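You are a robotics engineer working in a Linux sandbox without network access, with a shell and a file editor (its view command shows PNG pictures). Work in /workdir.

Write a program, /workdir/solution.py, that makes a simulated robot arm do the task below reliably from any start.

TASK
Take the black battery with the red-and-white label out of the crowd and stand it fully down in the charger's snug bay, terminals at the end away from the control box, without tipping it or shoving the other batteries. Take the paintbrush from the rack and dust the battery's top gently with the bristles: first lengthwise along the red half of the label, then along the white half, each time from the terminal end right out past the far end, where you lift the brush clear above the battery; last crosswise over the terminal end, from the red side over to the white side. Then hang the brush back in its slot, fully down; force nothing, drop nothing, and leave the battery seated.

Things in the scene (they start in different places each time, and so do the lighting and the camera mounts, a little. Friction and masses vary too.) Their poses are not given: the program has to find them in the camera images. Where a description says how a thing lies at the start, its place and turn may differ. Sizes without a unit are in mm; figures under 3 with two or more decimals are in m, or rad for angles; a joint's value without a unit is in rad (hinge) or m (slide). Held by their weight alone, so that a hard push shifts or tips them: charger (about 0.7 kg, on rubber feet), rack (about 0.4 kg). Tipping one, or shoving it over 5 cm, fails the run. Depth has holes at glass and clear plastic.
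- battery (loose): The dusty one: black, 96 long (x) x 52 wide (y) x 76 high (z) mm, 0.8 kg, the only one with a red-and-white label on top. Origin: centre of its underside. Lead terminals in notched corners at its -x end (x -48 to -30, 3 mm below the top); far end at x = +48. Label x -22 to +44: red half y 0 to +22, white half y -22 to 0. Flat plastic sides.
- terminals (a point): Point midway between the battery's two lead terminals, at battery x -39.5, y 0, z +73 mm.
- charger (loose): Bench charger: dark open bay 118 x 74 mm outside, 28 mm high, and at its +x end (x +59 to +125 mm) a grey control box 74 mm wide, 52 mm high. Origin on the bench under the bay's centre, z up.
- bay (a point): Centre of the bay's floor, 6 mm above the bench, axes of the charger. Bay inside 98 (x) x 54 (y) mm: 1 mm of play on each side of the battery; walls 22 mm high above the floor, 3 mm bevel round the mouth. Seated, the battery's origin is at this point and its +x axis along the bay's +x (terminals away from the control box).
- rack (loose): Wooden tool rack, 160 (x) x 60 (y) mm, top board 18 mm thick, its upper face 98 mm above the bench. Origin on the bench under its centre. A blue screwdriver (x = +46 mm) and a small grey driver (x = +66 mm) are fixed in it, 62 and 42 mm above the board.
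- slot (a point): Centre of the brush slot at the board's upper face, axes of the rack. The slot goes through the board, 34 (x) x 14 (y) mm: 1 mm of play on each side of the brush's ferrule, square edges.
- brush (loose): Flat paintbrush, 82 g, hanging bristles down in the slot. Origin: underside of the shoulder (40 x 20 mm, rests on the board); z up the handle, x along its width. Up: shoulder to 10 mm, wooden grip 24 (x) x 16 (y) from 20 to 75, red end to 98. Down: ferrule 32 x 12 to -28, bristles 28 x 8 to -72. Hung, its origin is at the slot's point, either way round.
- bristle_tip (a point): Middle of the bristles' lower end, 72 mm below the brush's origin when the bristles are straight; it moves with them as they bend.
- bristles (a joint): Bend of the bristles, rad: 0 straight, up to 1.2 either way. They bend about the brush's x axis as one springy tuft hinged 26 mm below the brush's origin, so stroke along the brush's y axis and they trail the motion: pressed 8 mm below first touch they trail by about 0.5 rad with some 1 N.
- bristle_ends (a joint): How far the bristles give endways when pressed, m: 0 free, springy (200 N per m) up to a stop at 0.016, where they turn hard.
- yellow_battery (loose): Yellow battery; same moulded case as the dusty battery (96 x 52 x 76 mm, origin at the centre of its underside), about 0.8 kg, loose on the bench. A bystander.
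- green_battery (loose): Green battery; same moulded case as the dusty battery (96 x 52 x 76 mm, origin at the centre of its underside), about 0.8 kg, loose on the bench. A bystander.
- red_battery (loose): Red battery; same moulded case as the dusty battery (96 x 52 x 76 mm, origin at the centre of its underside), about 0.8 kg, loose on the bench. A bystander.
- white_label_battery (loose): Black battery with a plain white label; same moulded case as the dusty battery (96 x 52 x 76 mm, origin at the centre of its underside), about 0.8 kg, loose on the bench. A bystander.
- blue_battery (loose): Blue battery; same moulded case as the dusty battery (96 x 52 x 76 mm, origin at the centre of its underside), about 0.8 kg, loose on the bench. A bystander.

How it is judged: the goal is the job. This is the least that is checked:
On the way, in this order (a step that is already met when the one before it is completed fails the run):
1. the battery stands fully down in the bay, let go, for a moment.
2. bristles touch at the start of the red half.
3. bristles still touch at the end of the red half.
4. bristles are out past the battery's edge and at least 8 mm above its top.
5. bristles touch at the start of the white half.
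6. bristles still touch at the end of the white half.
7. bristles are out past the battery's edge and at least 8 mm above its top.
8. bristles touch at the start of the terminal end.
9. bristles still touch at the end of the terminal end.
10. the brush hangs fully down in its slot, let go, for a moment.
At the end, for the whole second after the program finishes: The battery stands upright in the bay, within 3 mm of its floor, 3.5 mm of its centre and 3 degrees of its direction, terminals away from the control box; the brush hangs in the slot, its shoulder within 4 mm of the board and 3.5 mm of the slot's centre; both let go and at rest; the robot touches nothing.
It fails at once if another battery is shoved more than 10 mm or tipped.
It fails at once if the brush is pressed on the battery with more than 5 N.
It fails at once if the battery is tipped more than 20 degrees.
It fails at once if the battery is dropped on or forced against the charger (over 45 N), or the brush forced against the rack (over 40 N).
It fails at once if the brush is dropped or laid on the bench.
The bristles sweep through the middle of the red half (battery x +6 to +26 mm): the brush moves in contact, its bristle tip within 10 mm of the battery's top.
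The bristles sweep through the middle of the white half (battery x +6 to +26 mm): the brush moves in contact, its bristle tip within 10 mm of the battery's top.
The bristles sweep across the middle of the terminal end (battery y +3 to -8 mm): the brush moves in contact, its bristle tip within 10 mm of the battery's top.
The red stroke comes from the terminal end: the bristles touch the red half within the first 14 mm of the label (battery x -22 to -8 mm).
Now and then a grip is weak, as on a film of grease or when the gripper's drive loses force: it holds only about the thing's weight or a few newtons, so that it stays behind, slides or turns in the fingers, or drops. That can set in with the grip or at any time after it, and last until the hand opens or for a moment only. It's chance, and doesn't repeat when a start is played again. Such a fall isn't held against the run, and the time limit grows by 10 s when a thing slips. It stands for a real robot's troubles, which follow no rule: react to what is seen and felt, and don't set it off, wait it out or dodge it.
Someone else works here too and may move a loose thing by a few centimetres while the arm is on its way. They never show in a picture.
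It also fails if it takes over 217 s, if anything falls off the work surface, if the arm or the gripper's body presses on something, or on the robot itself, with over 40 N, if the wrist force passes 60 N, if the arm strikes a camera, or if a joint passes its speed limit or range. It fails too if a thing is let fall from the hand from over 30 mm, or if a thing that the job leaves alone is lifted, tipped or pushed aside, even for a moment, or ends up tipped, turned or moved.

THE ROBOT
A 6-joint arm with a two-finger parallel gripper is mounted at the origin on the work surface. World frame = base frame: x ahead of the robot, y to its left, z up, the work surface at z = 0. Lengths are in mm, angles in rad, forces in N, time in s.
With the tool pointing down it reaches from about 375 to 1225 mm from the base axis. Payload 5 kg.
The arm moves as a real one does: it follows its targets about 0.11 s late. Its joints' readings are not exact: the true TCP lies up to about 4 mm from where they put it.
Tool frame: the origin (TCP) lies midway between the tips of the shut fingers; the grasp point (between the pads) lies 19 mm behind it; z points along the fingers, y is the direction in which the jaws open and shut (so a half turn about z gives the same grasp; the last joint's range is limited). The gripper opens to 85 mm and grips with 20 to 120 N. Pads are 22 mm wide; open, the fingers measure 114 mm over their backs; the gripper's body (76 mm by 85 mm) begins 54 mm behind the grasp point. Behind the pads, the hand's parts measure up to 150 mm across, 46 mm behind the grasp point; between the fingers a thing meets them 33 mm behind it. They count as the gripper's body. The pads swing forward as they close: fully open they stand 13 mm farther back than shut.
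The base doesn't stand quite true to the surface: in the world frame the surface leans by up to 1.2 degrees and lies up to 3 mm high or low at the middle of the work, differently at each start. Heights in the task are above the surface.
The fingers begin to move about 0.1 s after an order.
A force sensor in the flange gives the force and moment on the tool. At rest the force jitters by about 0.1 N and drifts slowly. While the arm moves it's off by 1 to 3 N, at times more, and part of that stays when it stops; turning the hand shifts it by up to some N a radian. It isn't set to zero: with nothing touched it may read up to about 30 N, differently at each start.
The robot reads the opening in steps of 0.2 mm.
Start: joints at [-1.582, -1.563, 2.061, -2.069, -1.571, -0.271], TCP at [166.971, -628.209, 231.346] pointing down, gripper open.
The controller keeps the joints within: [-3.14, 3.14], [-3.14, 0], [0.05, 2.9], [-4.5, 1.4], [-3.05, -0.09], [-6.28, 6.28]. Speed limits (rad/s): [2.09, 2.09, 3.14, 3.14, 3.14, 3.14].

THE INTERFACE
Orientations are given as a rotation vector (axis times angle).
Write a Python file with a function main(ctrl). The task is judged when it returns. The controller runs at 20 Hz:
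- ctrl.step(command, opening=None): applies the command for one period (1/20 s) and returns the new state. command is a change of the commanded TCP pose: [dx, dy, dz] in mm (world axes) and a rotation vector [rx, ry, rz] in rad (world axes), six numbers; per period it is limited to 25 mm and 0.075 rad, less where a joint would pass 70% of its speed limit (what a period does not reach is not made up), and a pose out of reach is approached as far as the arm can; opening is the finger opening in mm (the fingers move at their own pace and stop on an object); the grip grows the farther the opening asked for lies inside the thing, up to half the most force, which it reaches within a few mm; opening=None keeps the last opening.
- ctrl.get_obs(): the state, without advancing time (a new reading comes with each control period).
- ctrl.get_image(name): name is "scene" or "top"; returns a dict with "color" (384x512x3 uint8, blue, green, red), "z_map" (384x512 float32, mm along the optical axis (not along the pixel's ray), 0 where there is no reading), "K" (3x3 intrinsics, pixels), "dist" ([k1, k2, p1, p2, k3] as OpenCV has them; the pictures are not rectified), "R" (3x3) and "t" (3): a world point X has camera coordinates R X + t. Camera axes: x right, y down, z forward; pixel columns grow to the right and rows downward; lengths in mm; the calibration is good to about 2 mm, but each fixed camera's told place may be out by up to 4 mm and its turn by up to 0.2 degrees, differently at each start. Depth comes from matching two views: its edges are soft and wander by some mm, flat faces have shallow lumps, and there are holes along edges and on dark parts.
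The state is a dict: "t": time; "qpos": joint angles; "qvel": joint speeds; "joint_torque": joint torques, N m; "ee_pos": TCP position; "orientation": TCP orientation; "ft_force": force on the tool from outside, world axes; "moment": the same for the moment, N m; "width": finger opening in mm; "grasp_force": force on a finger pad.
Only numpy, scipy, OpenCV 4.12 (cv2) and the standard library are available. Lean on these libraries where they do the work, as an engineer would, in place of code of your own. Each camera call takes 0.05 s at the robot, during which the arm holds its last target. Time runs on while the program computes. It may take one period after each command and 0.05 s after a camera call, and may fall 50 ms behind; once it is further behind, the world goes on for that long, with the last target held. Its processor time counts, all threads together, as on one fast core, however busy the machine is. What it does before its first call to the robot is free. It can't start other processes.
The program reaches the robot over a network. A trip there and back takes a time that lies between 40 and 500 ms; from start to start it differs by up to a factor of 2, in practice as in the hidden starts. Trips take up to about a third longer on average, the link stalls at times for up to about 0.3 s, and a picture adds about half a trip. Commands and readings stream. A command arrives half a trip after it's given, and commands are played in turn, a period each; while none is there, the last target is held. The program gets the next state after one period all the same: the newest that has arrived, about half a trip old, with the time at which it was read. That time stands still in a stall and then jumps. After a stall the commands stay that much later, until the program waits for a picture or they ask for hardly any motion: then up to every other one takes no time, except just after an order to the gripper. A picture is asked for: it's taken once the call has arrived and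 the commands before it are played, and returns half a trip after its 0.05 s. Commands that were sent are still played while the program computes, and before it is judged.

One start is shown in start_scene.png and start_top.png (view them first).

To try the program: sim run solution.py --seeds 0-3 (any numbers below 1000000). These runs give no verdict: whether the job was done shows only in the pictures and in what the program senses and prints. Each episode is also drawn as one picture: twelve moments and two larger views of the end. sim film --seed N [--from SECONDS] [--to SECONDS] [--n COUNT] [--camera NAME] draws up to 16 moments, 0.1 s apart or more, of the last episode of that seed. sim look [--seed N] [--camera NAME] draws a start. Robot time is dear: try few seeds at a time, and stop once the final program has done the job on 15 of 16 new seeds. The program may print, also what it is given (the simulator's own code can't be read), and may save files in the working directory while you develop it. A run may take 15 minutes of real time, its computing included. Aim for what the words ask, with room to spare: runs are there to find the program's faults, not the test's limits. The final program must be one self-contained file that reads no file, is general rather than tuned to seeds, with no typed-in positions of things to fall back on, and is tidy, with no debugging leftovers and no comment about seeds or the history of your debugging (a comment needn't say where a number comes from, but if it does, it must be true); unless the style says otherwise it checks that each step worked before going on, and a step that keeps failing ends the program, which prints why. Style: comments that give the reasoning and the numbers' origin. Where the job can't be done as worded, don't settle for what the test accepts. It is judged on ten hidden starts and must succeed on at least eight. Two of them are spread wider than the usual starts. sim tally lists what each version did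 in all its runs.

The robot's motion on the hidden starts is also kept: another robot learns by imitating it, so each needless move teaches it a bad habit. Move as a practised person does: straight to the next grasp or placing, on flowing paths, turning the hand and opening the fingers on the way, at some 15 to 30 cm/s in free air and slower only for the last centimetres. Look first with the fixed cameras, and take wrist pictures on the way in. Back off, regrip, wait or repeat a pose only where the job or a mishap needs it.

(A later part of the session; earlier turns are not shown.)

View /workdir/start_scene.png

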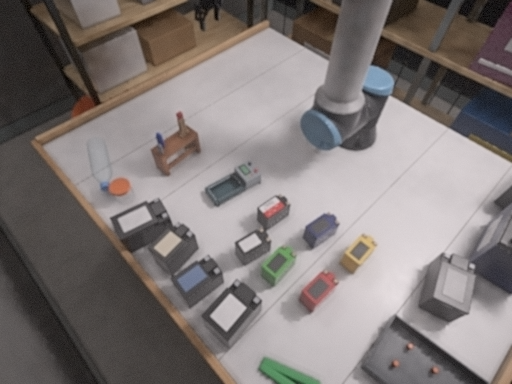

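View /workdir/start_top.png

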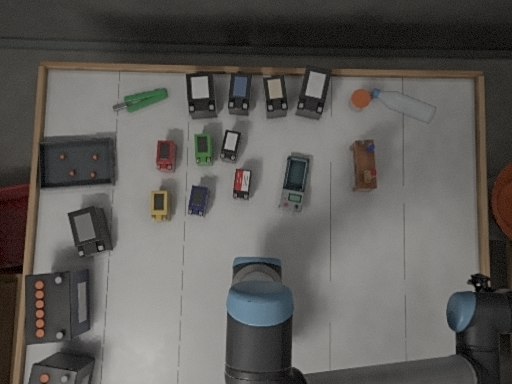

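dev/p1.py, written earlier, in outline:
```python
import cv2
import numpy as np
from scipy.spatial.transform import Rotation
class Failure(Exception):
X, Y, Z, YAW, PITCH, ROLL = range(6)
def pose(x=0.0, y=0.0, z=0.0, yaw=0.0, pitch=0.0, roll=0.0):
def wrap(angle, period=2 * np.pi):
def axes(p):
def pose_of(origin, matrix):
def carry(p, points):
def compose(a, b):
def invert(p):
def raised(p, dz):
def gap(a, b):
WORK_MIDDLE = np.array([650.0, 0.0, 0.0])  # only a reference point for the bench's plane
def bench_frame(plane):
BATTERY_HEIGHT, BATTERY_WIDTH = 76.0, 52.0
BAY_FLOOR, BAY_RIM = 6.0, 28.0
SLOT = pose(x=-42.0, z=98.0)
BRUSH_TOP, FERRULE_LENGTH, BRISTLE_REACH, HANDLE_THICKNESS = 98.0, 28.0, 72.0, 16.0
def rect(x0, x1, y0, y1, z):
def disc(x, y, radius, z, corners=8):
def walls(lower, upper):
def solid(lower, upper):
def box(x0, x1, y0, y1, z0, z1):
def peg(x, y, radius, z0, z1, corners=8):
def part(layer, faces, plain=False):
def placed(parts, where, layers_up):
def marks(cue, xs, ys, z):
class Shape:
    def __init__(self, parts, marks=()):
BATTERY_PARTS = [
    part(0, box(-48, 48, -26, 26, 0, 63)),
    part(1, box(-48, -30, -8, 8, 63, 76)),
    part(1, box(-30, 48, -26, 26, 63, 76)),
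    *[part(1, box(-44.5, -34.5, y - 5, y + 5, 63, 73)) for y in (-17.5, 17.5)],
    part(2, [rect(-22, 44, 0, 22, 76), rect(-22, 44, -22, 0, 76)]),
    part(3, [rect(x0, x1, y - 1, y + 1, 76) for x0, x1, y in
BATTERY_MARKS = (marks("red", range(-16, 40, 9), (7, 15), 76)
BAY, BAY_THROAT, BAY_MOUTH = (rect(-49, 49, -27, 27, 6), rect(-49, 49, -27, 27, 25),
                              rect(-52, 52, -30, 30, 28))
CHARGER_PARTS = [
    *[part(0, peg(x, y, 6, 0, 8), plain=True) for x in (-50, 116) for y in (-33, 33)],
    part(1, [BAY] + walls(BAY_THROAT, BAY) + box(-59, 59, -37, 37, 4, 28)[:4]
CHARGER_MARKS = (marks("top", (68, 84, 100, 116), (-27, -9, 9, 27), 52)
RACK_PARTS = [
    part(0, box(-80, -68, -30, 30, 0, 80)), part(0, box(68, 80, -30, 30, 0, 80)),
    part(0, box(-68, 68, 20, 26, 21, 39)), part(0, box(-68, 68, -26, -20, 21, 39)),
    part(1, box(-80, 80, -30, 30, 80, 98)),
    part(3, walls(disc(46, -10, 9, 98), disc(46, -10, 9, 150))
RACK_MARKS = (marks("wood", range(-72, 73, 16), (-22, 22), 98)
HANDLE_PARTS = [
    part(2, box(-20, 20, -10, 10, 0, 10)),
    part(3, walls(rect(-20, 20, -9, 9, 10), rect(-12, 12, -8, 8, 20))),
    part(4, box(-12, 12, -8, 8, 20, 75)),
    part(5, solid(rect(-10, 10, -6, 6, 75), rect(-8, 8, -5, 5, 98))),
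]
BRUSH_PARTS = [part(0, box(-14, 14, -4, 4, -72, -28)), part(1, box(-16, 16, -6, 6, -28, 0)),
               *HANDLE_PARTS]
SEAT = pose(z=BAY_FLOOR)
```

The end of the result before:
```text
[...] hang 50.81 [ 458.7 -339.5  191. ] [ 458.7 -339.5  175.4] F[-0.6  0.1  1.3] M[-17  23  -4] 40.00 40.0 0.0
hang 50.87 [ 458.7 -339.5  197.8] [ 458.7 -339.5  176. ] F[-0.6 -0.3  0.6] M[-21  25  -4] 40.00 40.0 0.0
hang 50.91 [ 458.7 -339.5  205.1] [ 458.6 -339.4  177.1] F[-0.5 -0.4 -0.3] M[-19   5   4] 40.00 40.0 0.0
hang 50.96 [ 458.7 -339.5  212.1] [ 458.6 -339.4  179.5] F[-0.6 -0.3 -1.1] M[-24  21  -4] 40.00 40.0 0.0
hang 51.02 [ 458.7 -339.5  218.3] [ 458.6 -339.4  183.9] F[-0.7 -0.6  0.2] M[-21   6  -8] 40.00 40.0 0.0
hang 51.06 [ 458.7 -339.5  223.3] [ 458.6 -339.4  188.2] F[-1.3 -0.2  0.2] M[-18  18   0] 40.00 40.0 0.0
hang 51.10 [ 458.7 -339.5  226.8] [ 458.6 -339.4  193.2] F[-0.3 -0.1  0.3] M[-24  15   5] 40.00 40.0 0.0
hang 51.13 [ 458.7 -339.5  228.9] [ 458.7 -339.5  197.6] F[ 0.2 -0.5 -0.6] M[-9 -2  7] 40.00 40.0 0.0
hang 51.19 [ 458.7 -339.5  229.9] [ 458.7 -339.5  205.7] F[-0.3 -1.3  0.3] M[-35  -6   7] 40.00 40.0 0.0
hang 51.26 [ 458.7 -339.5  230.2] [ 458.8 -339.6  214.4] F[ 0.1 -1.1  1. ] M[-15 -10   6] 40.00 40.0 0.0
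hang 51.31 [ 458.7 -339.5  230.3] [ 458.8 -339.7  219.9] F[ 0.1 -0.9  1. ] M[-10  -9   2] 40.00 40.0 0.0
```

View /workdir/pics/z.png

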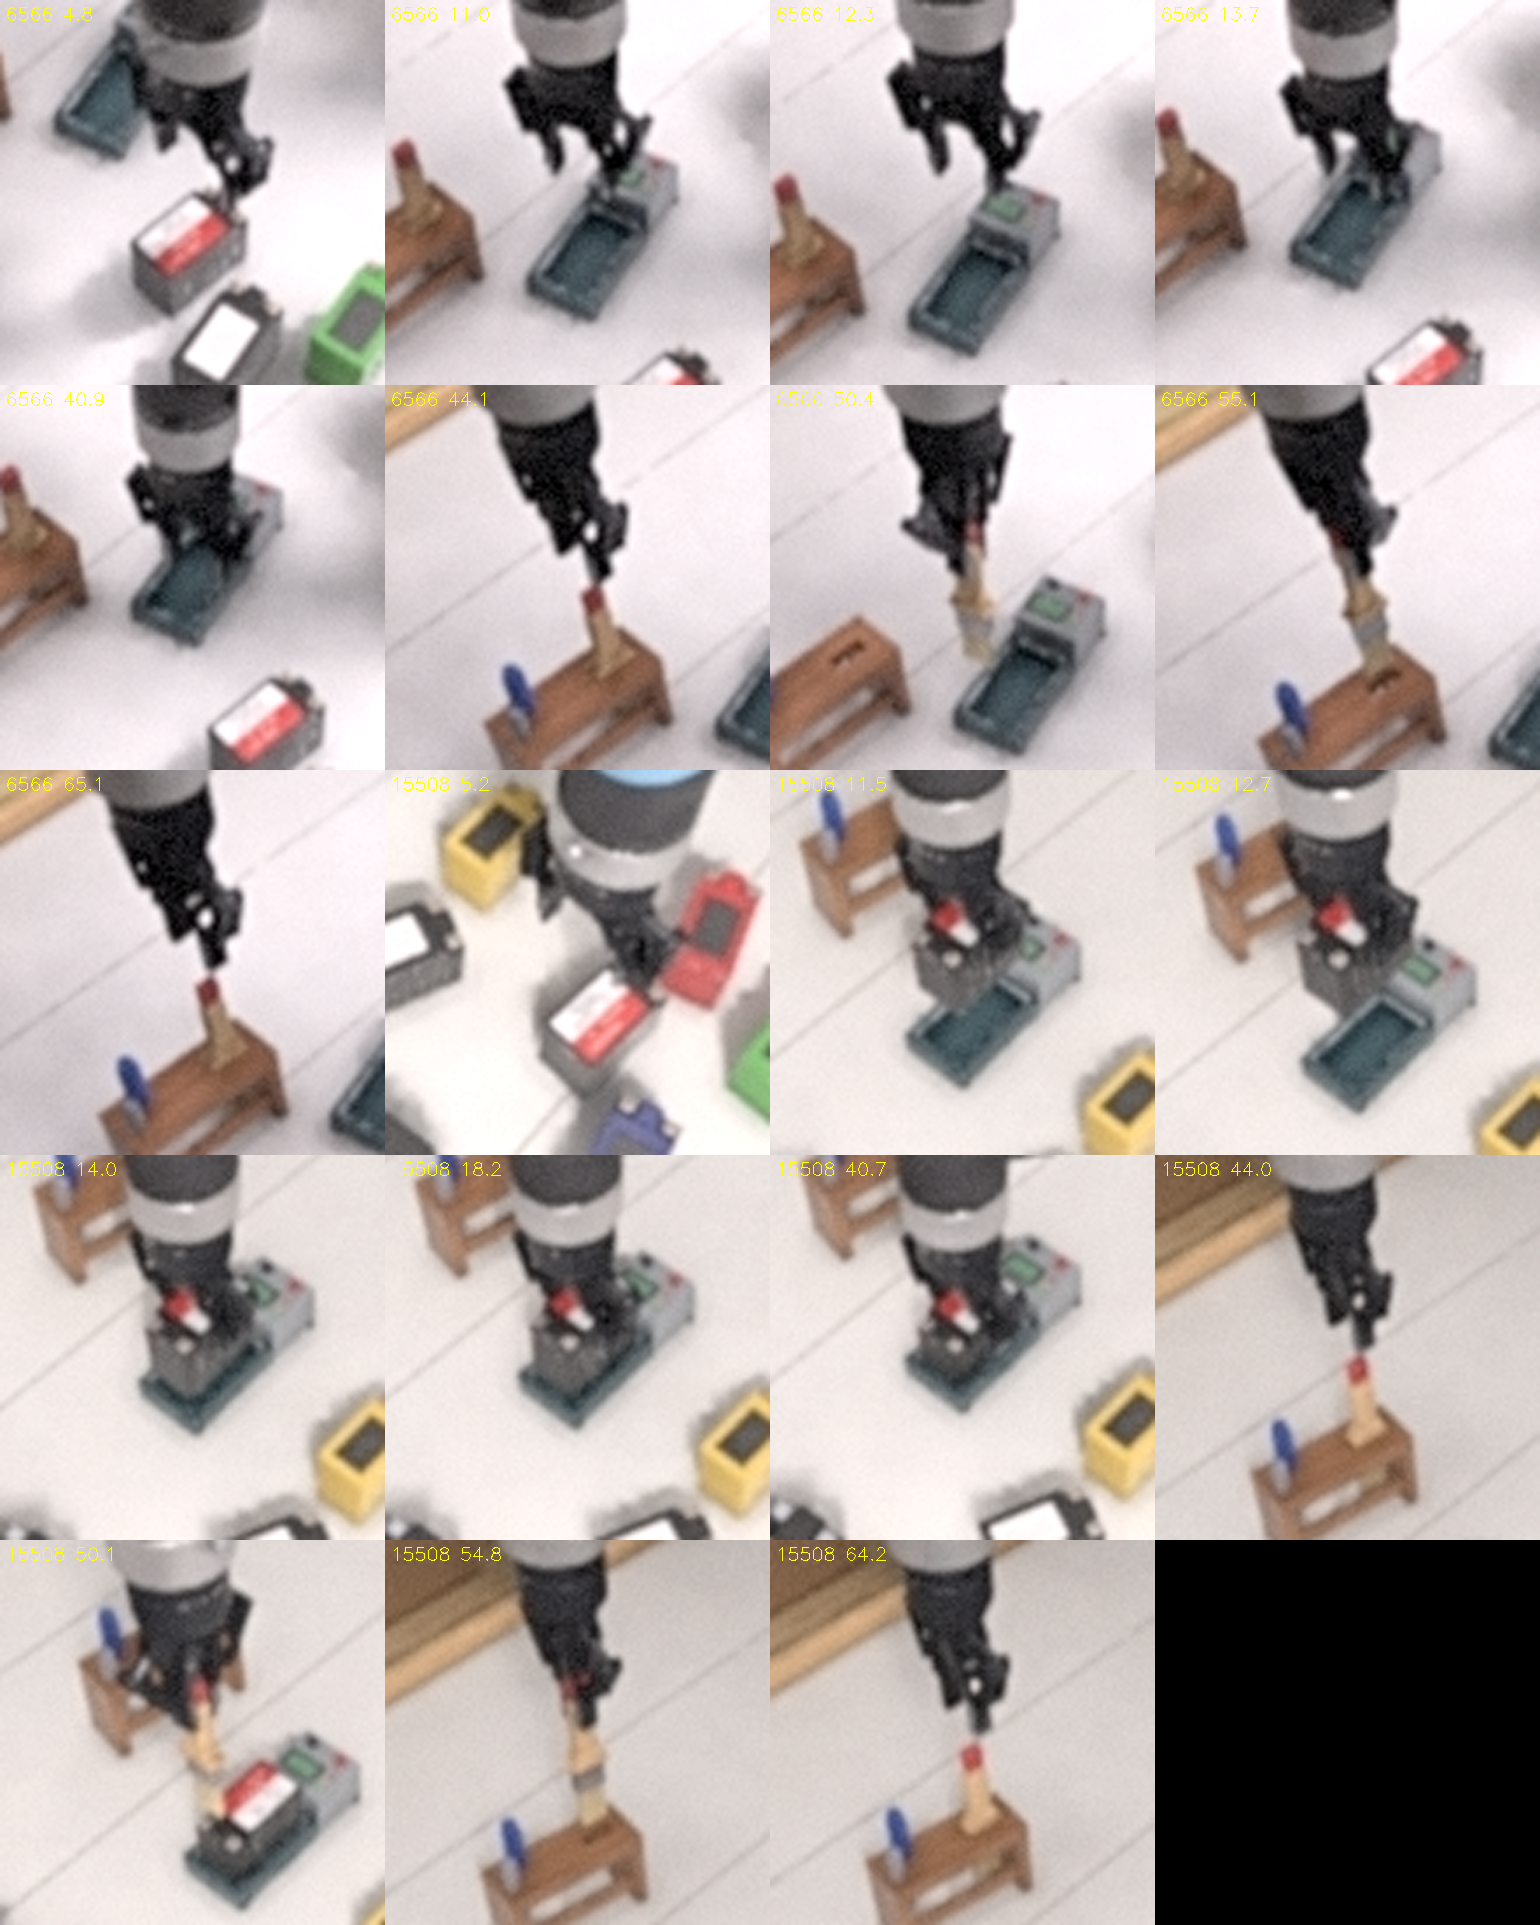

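```bash
cd /workdir; cat > dev/t9.py <<'E'
import sys;sys.path.insert(0,'dev')
from p1 import *
import pickle,copy
np.set_printoptions(precision=1,suppress=True,linewidth=220)
V=[];T=[]
for k in ('6566','38350','15508','18581'):
    d=pickle.load(open('data/run_%s.pk'%k,'rb'));c0=Camera(d['pics'][1]['im'],.9)
    for p in d['pics'][2:]:
        if p['tag'] in('retry','end','setdown','high'):continue
        c=copy.copy(c0);c.load(p['im']);V.append((k,p['tag'],c,p['target']))
zs=np.arange(150,330,10);print(' '*32,zs)
for k,t,c,m in V:
    h=c.fit(WRIST,m,(X,Y,Z),depth_weight=3)[0]
    u=c.eye-h[:3]-[0,0,200];el=np.degrees(np.arctan2(np.hypot(*u[:2]),u[2]));u[2]=0;u/=np.linalg.norm(u);s=np.array([-u[1],u[0],0])
    L=c.cloud(100,700)-h[:3];r=np.hypot(L[:,0],L[:,1]);ok=(r<70)&(abs(L@s)<20)
    print(k.ljust(6),t.ljust(6),round(el),(h-m)[:3],np.array([np.median(r[ok&(abs(L[:,2]-z)<5)]) for z in zs]))
    if len(T)<10 and t in('pick','bay','brush'):
        A,Zz=np.meshgrid(np.linspace(-60,60,300),np.linspace(330,130,500))
        P=h[:3]+A[...,None]*s+np.sqrt(np.maximum(44**2-A**2,0))[...,None]*u+Zz[...,None]*[0,0,1]
        x=cv2.convertScaleAbs(cv2.remap(c.colour,c.project(P).astype(np.float32),None,cv2.INTER_CUBIC),alpha=1.4)
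        for z in(180,221.5):x[int((330-z)*2.5),::6]=(0,255,0)
        for a in(-44,44):x[::6,int(150+a*2.5)]=(0,255,0)
        T.append(x)
cv2.imwrite('pics/z.png',np.vstack([np.hstack(T[:5]),np.hstack(T[5:])]))
E
python3 dev/t9.py 2>&1 | grep -v -i -e warn -e ret
```

View /workdir/pics/z.png

```text
                                 [150 160 170 180 190 200 210 220 230 240 250 260 270 280 290 300 310 320]
6566   pick   42 [0.5 3.3 2.4] [36.3 36.7 39.8 42.3 43.6 43.2 43.  43.3 43.3 43.3 42.6 43.1 43.2 43.3 42.9 44.1 44.8 43.9]
6566   bay    50 [1.3 4.4 1.4] [35.9 36.5 39.6 42.8 45.8 45.4 44.  43.7 42.9 41.1 41.3 40.6 40.7 41.2 41.4 41.5 42.  42.7]
6566   low    48 [0.8 4.4 1. ] [35.3 35.2 37.3 40.8 42.7 42.8 42.6 42.5 42.8 44.9 43.8 44.  44.2 43.  42.3 41.8 41.7 41.3]
6566   brush  55 [ 0.8  3.  -0.7] [36.2 36.1 36.8 40.5 43.1 43.1 43.2 43.2 45.1 44.7 43.4 43.7 44.3 45.3 46.8 45.6 45.  45.4]
6566   dust   54 [-0.1  2.1 -0.8] [38.  37.7 36.8 39.9 43.  43.5 44.2 43.8 43.  42.7 43.4 43.8 44.  45.7 45.7 44.1 44.4 45.5]
6566   slot   56 [ 1.   3.4 -0.4] [37.  36.1 34.3 41.5 43.  43.1 43.6 43.7 42.8 42.3 43.5 44.1 45.  45.3 44.8 44.4 44.  43.5]
38350  pick   38 [-2.8  5.8  2.8] [35.8 36.3 38.5 42.1 43.1 42.7 42.  42.5 42.9 43.1 43.2 43.8 43.7 43.4 43.1 43.2 43.3 42.3]
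38350  bay    44 [-2.5  6.3  1.8] [35.3 35.4 37.7 42.8 43.3 43.4 43.1 42.4 41.8 41.5 41.6 42.4 42.  41.9 41.3 41.7 42.8 41.8]
38350  low    42 [-3.3  5.8  1.1] [37.2 37.1 38.2 41.7 43.7 43.1 42.9 42.5 42.5 42.9 42.9 42.9 42.8 43.2 43.3 44.2 46.  44.9]
15508  pick   34 [0.9 3.2 4.3] [33.6 34.6 38.2 40.9 42.  42.5 42.8 42.7 42.8 42.7 42.6 42.  41.5 41.5 41.8 42.7 42.  41.2]
15508  bay    47 [0.7 4.2 0.9] [35.7 35.4 36.5 41.  42.5 42.7 43.5 42.8 42.9 42.8 42.9 42.6 42.  42.7 43.  42.6 42.7 43.7]
15508  low    44 [0.5 4.2 1.2] [35.  35.7 37.4 41.  43.1 42.5 42.3 42.4 42.5 42.4 42.1 42.6 42.4 42.6 42.5 42.6 42.9 42.9]
15508  brush  59 [1.2 2.1 0.1] [36.7 36.6 36.2 42.2 43.8 43.6 43.5 43.3 42.2 42.3 43.7 44.  45.9 47.1 47.6 46.  43.4 42.6]
15508  dust   51 [0.4 3.3 0.8] [36.8 36.3 37.  41.6 43.9 44.4 44.  42.  41.6 41.4 41.9 41.7 42.3 42.9 43.  42.8 43.3 44.2]
15508  slot   60 [1.1 2.2 0.1] [35.8 35.  36.1 41.8 42.8 42.7 42.6 43.  43.2 43.5 44.3 44.6 44.1 45.3 44.7 43.3  nan  nan]
18581  pick   32 [-1.   3.4  4.7] [35.1 36.7 39.3 41.5 42.2 42.5 42.2 42.4 42.4 42.5 42.  41.6 41.5 41.9 43.1 43.5 42.2 40.8]
18581  bay    42 [-1.2  5.6 -0.9] [36.1 35.9 38.2 41.6 43.1 42.8 43.3 43.6 43.3 43.5 43.5 44.  43.3 42.8 43.5 44.2 44.9 44.9]
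18581  low    40 [-1.2  6.5  0.2] [37.1 36.9 38.9 41.9 43.1 42.7 42.8 42.8 43.2 43.2 42.9 42.5 42.5 42.9 42.8 42.9 42.4 43. ]
18581  brush  59 [ 1.2  5.8 -0.3] [34.8 35.4 36.  42.9 44.3 43.  42.6 42.9 43.1 44.1 44.6 44.4 44.2 44.9 45.7 43.8 44.7 41.6]
18581  dust   47 [-0.7  6.4  0. ] [35.7 36.6 37.9 43.3 43.7 43.5 43.3 42.5 42.4 42.5 42.4 42.5 42.4 42.  42.  41.4 41.9 42.4]
18581  slot   60 [1.5 6.8 0.4] [36.7 35.7 35.9 41.6 43.  43.9 43.5 43.7 43.7 44.2 43.3 42.2 40.7 43.2 42.2 42.5 43.2 43.5]
```

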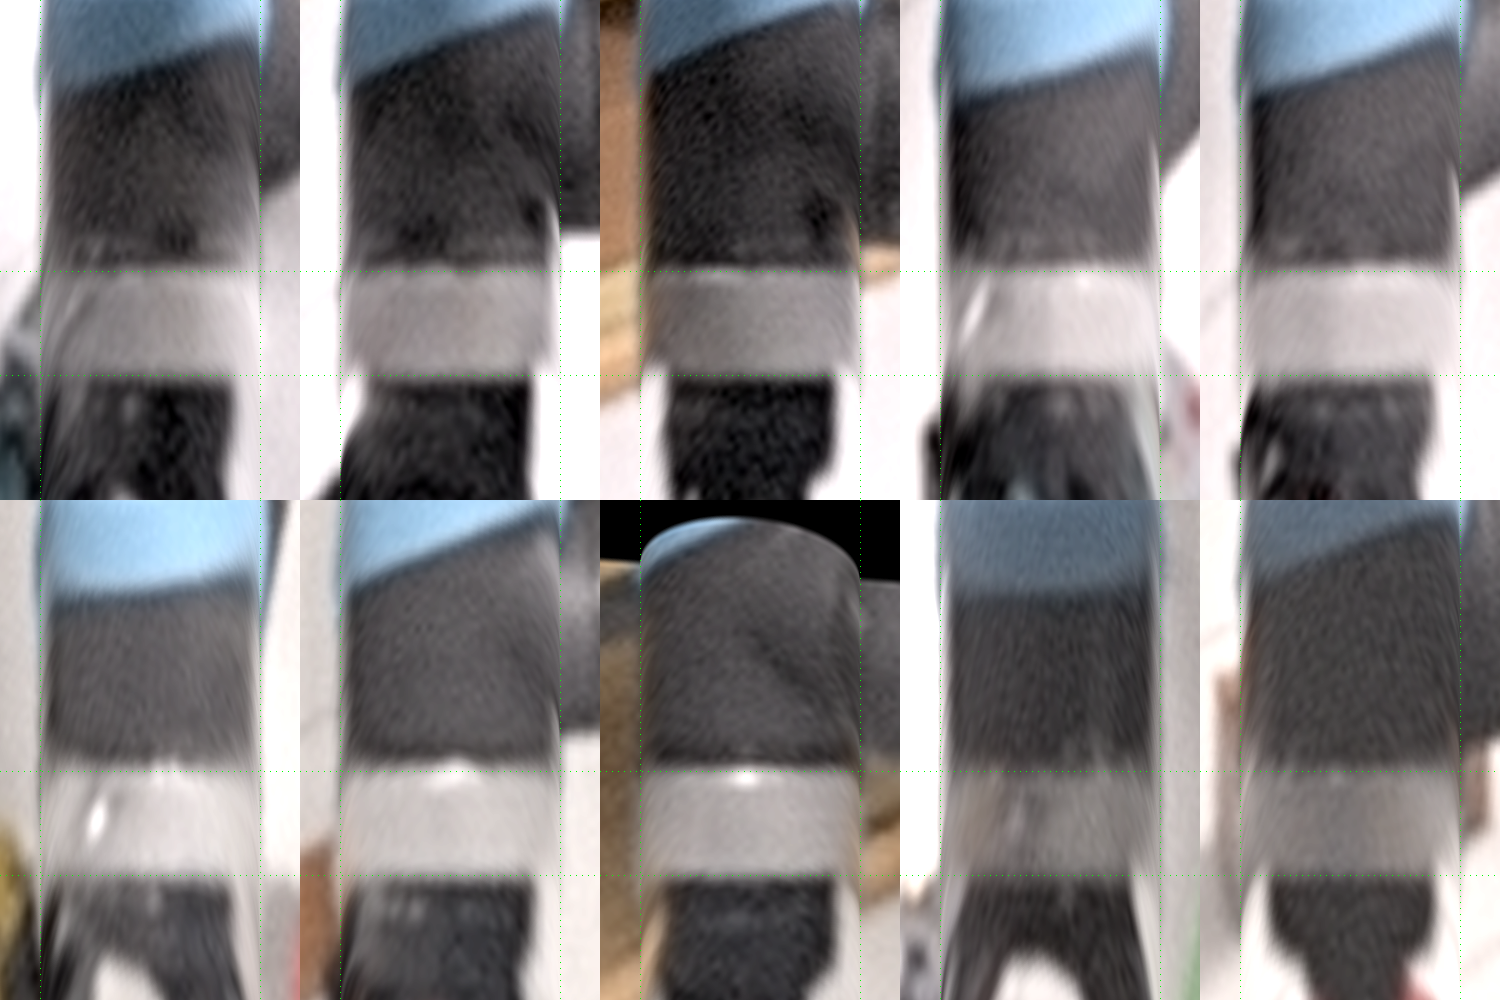

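```bash
cd /workdir; cat > dev/t10.py <<'E'
exec(open('dev/t9.py').read().split('zs=')[0])
cyl=lambda r,a,b:walls(disc(0,0,r,a,24),disc(0,0,r,b,24))
ks=np.array([v[0] for v in V])
for r,wd,z0,z1 in((43,3,179,223),(44,3,179,223),(45,3,179,223),(46,3,179,223),(43,20,179,223),(44,20,179,223),(45,20,179,223),(44,20,177,223),(44,20,181,223)):
    W=Shape([part(0,cyl(36,160,z0+10),True),part(1,cyl(r,z0,z1)),part(2,cyl(r,z1,275),True)])
    F=[c.fit(W,m,(X,Y,Z),depth_weight=wd) for k,t,c,m in V];d=np.array([f[0]-v[3] for f,v in zip(F,V)])[:,:3]
    e=d.copy()
    for k in set(ks):e[ks==k]-=d[ks==k].mean(0)
    print(r,wd,z0,z1,'q %.3f'%np.mean([f[1] for f in F]),'std',(e.std(0)*10),'mean',d.mean(0),'pick',np.array([x for x,v in zip(e,V) if v[1]=='pick']).mean(0),'bay',np.array([x for x,v in zip(e,V) if v[1]=='bay']).mean(0))
    if r==44 and z0==179:print(d.T)
E
python3 dev/t10.py
```

```text
43 3 179 223 q 0.626 std [ 6.1  9.1 14.2] mean [0.5 4.9 0.2] pick [-0.  -0.7  2.4] bay [-0.   0.3 -0.4]
44 3 179 223 q 0.655 std [ 7.2  7.5 11.1] mean [-0.5  4.  -0. ] pick [-0.4 -0.6  1.9] bay [-0.1  0.2 -0.4]
[[-0.   0.5  0.7  0.3 -0.2  0.7 -3.1 -3.3 -3.8 -0.2  0.2  0.1  0.8 -0.1  0.8 -1.9 -1.3 -1.5  0.9 -1.3  1.2]
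 [ 3.   3.6  4.2  2.9  1.9  3.4  5.5  5.5  5.2  2.9  3.5  3.6  2.4  2.4  2.4  3.2  5.2  6.   6.   5.8  6.5]
 [ 1.4  0.1  0.7 -1.3 -1.2 -1.1  1.9  0.3 -0.3  1.9  0.   0.1 -0.3 -0.  -0.1  2.8 -1.7 -0.8 -1.1 -1.  -0.3]]
45 3 179 223 q 0.658 std [9.8 6.8 7.4] mean [-1.6  3.2 -0.3] pick [-1.  -0.5  1.1] bay [ 0.   0.2 -0.2]
46 3 179 223 q 0.629 std [12.5  6.9  9. ] mean [-2.4  2.3 -0.3] pick [-1.  -0.5  1.1] bay [ 0.4  0.1 -0.6]
43 20 179 223 q 0.622 std [ 7.9  9.3 10.1] mean [ 0.3  4.7 -0.1] pick [-0.3 -0.9  1.7] bay [ 0.1  0.2 -0.3]
44 20 179 223 q 0.655 std [8.4 7.5 9.9] mean [-0.6  4.  -0.1] pick [-0.5 -0.7  1.7] bay [-0.   0.2 -0.3]
[[ 0.1  0.7  0.9 -0.2 -0.2  0.2 -3.2 -3.2 -3.9 -0.5  0.1  0.1  0.7 -0.3  0.6 -2.1 -1.4 -1.7  1.3 -1.4  1.4]
 [ 3.   3.6  4.2  3.3  1.8  3.7  5.4  5.3  5.2  2.8  3.4  3.6  2.5  2.4  2.7  3.   5.3  5.9  5.6  5.7  6.3]
 [ 1.5  0.2  0.7 -1.3 -1.2 -1.   1.6  0.2 -0.5  1.3 -0.1  0.  -0.3 -0.1 -0.   2.3 -1.6 -1.  -1.1 -1.2 -0.4]]
45 20 179 223 q 0.656 std [9.4 6.3 9.4] mean [-1.4  3.3 -0. ] pick [-0.7 -0.5  1.6] bay [ 0.   0.2 -0.3]
44 20 177 223 q 0.623 std [ 8.4  7.5 11.1] mean [-0.6  4.   0.6] pick [-0.5 -0.7  1.7] bay [ 0.   0.2 -0.1]
44 20 181 223 q 0.668 std [ 8.4  7.4 10.1] mean [-0.5  4.  -0.9] pick [-0.5 -0.7  1.8] bay [-0.   0.3 -0.4]
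```

```bash
cd /workdir; python3 - <<'E'
s=open('dev/p1.py').read()
a=s.index("WRIST = ");b=s.index("\n\n\n# ------",a)
s=s[:a]+'''WRIST = Shape([part(0, peg(0, 0, 36, 160, 190, 24)[:-1], plain=True),
               part(1, peg(0, 0, 45, 180.5, 223, 24)[:-1]),
               part(2, peg(0, 0, 45, 223, 275, 24)[:-1], plain=True)])'''+s[b:]
open('dev/p1.py','w').write(s)
E
cat > dev/t11.py <<'E'
import sys;sys.path.insert(0,'dev')
from p1 import *
import pickle,copy
np.set_printoptions(precision=1,suppress=True,linewidth=220)
exec('def mask'+open('dev/t7.py').read().split('def mask')[1].split('def show')[0])
T=[]
for k,cen in (('38350',(-.37,-.33)),('18581',(.92,.93)),('15508',(2,.2))):
    d=pickle.load(open('data/run_%s.pk'%k,'rb'));c=Camera(d['pics'][1]['im'],.9);seat=d['extra']['seat'];ch=d['pics'][3]['charger']
    tr=compose(seat,pose(*cen));H=axes(seat)
    print(k,'truth (bat-cmd in hand axes)',((ch-tr)[:3]@H)[:2])
    for p in d['pics'][3:]:
        c.load(p['im']);m=p['target']
        if p['tag']=='brush':
            b=c.find_near(BATTERY,compose(ch,SEAT))[0];print('  released',((b-last)[:3]@H)[:2],'vs charger',((b-ch)[:3]@H)[:2]);break
        hand=c.fit(WRIST,m,(X,Y,Z),depth_weight=5)[0];mask(c,hand,26);last=m
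        s=hand.copy();s[Z]=m[Z]-seat[Z]+6;s=compose(s,pose(3))
        b,q=c.fit(BATTERY,s,(X,Y));b2,q2=c.fit(BATTERY,s,(X,Y,Z),depth_weight=5);b3=c.fit(BATTERY,compose(invert(hand),s)*[1,0,1,0,0,0],(X,Z,PITCH),hand,5)[0]
        print(' ',p['tag'].ljust(8),'ring',((hand-m)[:3]@H),'xy',((b-m)[:3]@H)[:2],round(q,2),'xyz',((b2-m)[:3]@H)[:2],(b2-s)[2].round(1),'xzp',b3[[0,2]],np.degrees(b3[4]).round(1))
        if p['tag'] in('bay','high','low'):
            w,sh,face,dep=c.draw(BATTERY,b);S=9;u,v=w[1].start,w[0].start
            im=cv2.resize(cv2.convertScaleAbs(c.colour[v:v+52,u:u+50],alpha=1.4),None,fx=S,fy=S,interpolation=cv2.INTER_CUBIC)
            eye=carry(invert(b),c.eye);px=(c.project(carry(b,BATTERY.corners))-[u,v]+.5)*S-.5
            for i in np.flatnonzero(BATTERY.normal@eye>BATTERY.offset)[:-5]:cv2.polylines(im,[np.round(px[BATTERY.first[i]:BATTERY.first[i+1]]).astype(np.int32)],True,(0,255,0))
            mk=cv2.resize(c.ignore[v:v+52,u:u+50],None,fx=S,fy=S,interpolation=0);im[(mk>0)&(cv2.erode(mk,square(3))==0)]=(255,0,255);T.append(im)
cv2.imwrite('pics/z.png',np.vstack([np.hstack(T[i:i+3]) for i in(0,3,6)]))
E
python3 dev/t11.py
```

View /workdir/pics/z.png

```text
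38350 truth (bat-cmd in hand axes) [ 7.1 -4.7]
  bay      ring [ 5.  -3.6 -0.6] xy [ 6.8 -4.9] 0.7 xyz [ 7.4 -3.9] -1.1 xzp [  4.3 -36.9] -1.7
  high     ring [ 5.2 -3.8 -0.4] xy [ 7.7 -3.8] 0.71 xyz [ 7.9 -3.3] -1.1 xzp [  3.2 -36.3] -1.1
  low      ring [ 5.6 -3.1 -1.1] xy [ 6.6 -5.4] 0.66 xyz [ 6.2 -5.9] 0.2 xzp [  3.6 -35.3] -1.5
18581 truth (bat-cmd in hand axes) [ 6.7 -4.9]
  bay      ring [ 2.7 -3.7 -2. ] xy [ 7.6 -4.1] 0.71 xyz [ 8.2 -3.1] -2.0 xzp [  7.1 -33.5] -1.7
  high     ring [ 3.5 -4.2 -2.2] xy [ 7.5 -2.5] 0.7 xyz [ 8.1 -1.3] -2.7 xzp [  3.8 -30.9] -0.2
  low      ring [ 3.2 -4.4 -0.9] xy [ 8.4 -4.7] 0.67 xyz [ 8.6 -4.2] -0.6 xzp [  7.4 -33.8] -2.1
  setdown  ring [ 3.4 -5.1  1.2] xy [10.3 -3. ] 0.58 xyz [ 9.7 -5.1] 3.0 xzp [  5.4 -31.8] 1.0
  released [ 9.5 -4.3] vs charger [ 2.  -0.3]
15508 truth (bat-cmd in hand axes) [ 4.6 -2.4]
  bay      ring [ 0.6 -2.7 -0.8] xy [ 6.5 -2.2] 0.68 xyz [ 5.4 -3.7] 1.5 xzp [  6.  -32.8] -1.4
  high     ring [ 0.6 -2.9 -0.9] xy [ 6.3 -2.3] 0.71 xyz [ 5.9 -2.5] 0.5 xzp [  5.7 -32.9] -0.9
  low      ring [ 0.4 -2.7 -0.6] xy [ 7.  -1.6] 0.69 xyz [ 5.7 -3.1] 1.4 xzp [  5.8 -32.8] -0.3
  retry    ring [ 0.1 -2.8 -0.4] xy [9.3 0.6] 0.69 xyz [ 6.2 -2.7] 1.6 xzp [  3.9 -31.3] 3.5
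  setdown  ring [ 0.3 -2.7  0.2] xy [ -8.8 -16.4] 0.52 xyz [-4.2 -1.6] -4.5 xzp [-10.  -44.9] 12.9
  released [ 4.1 -2.9] vs charger [-0.5 -0.4]
```

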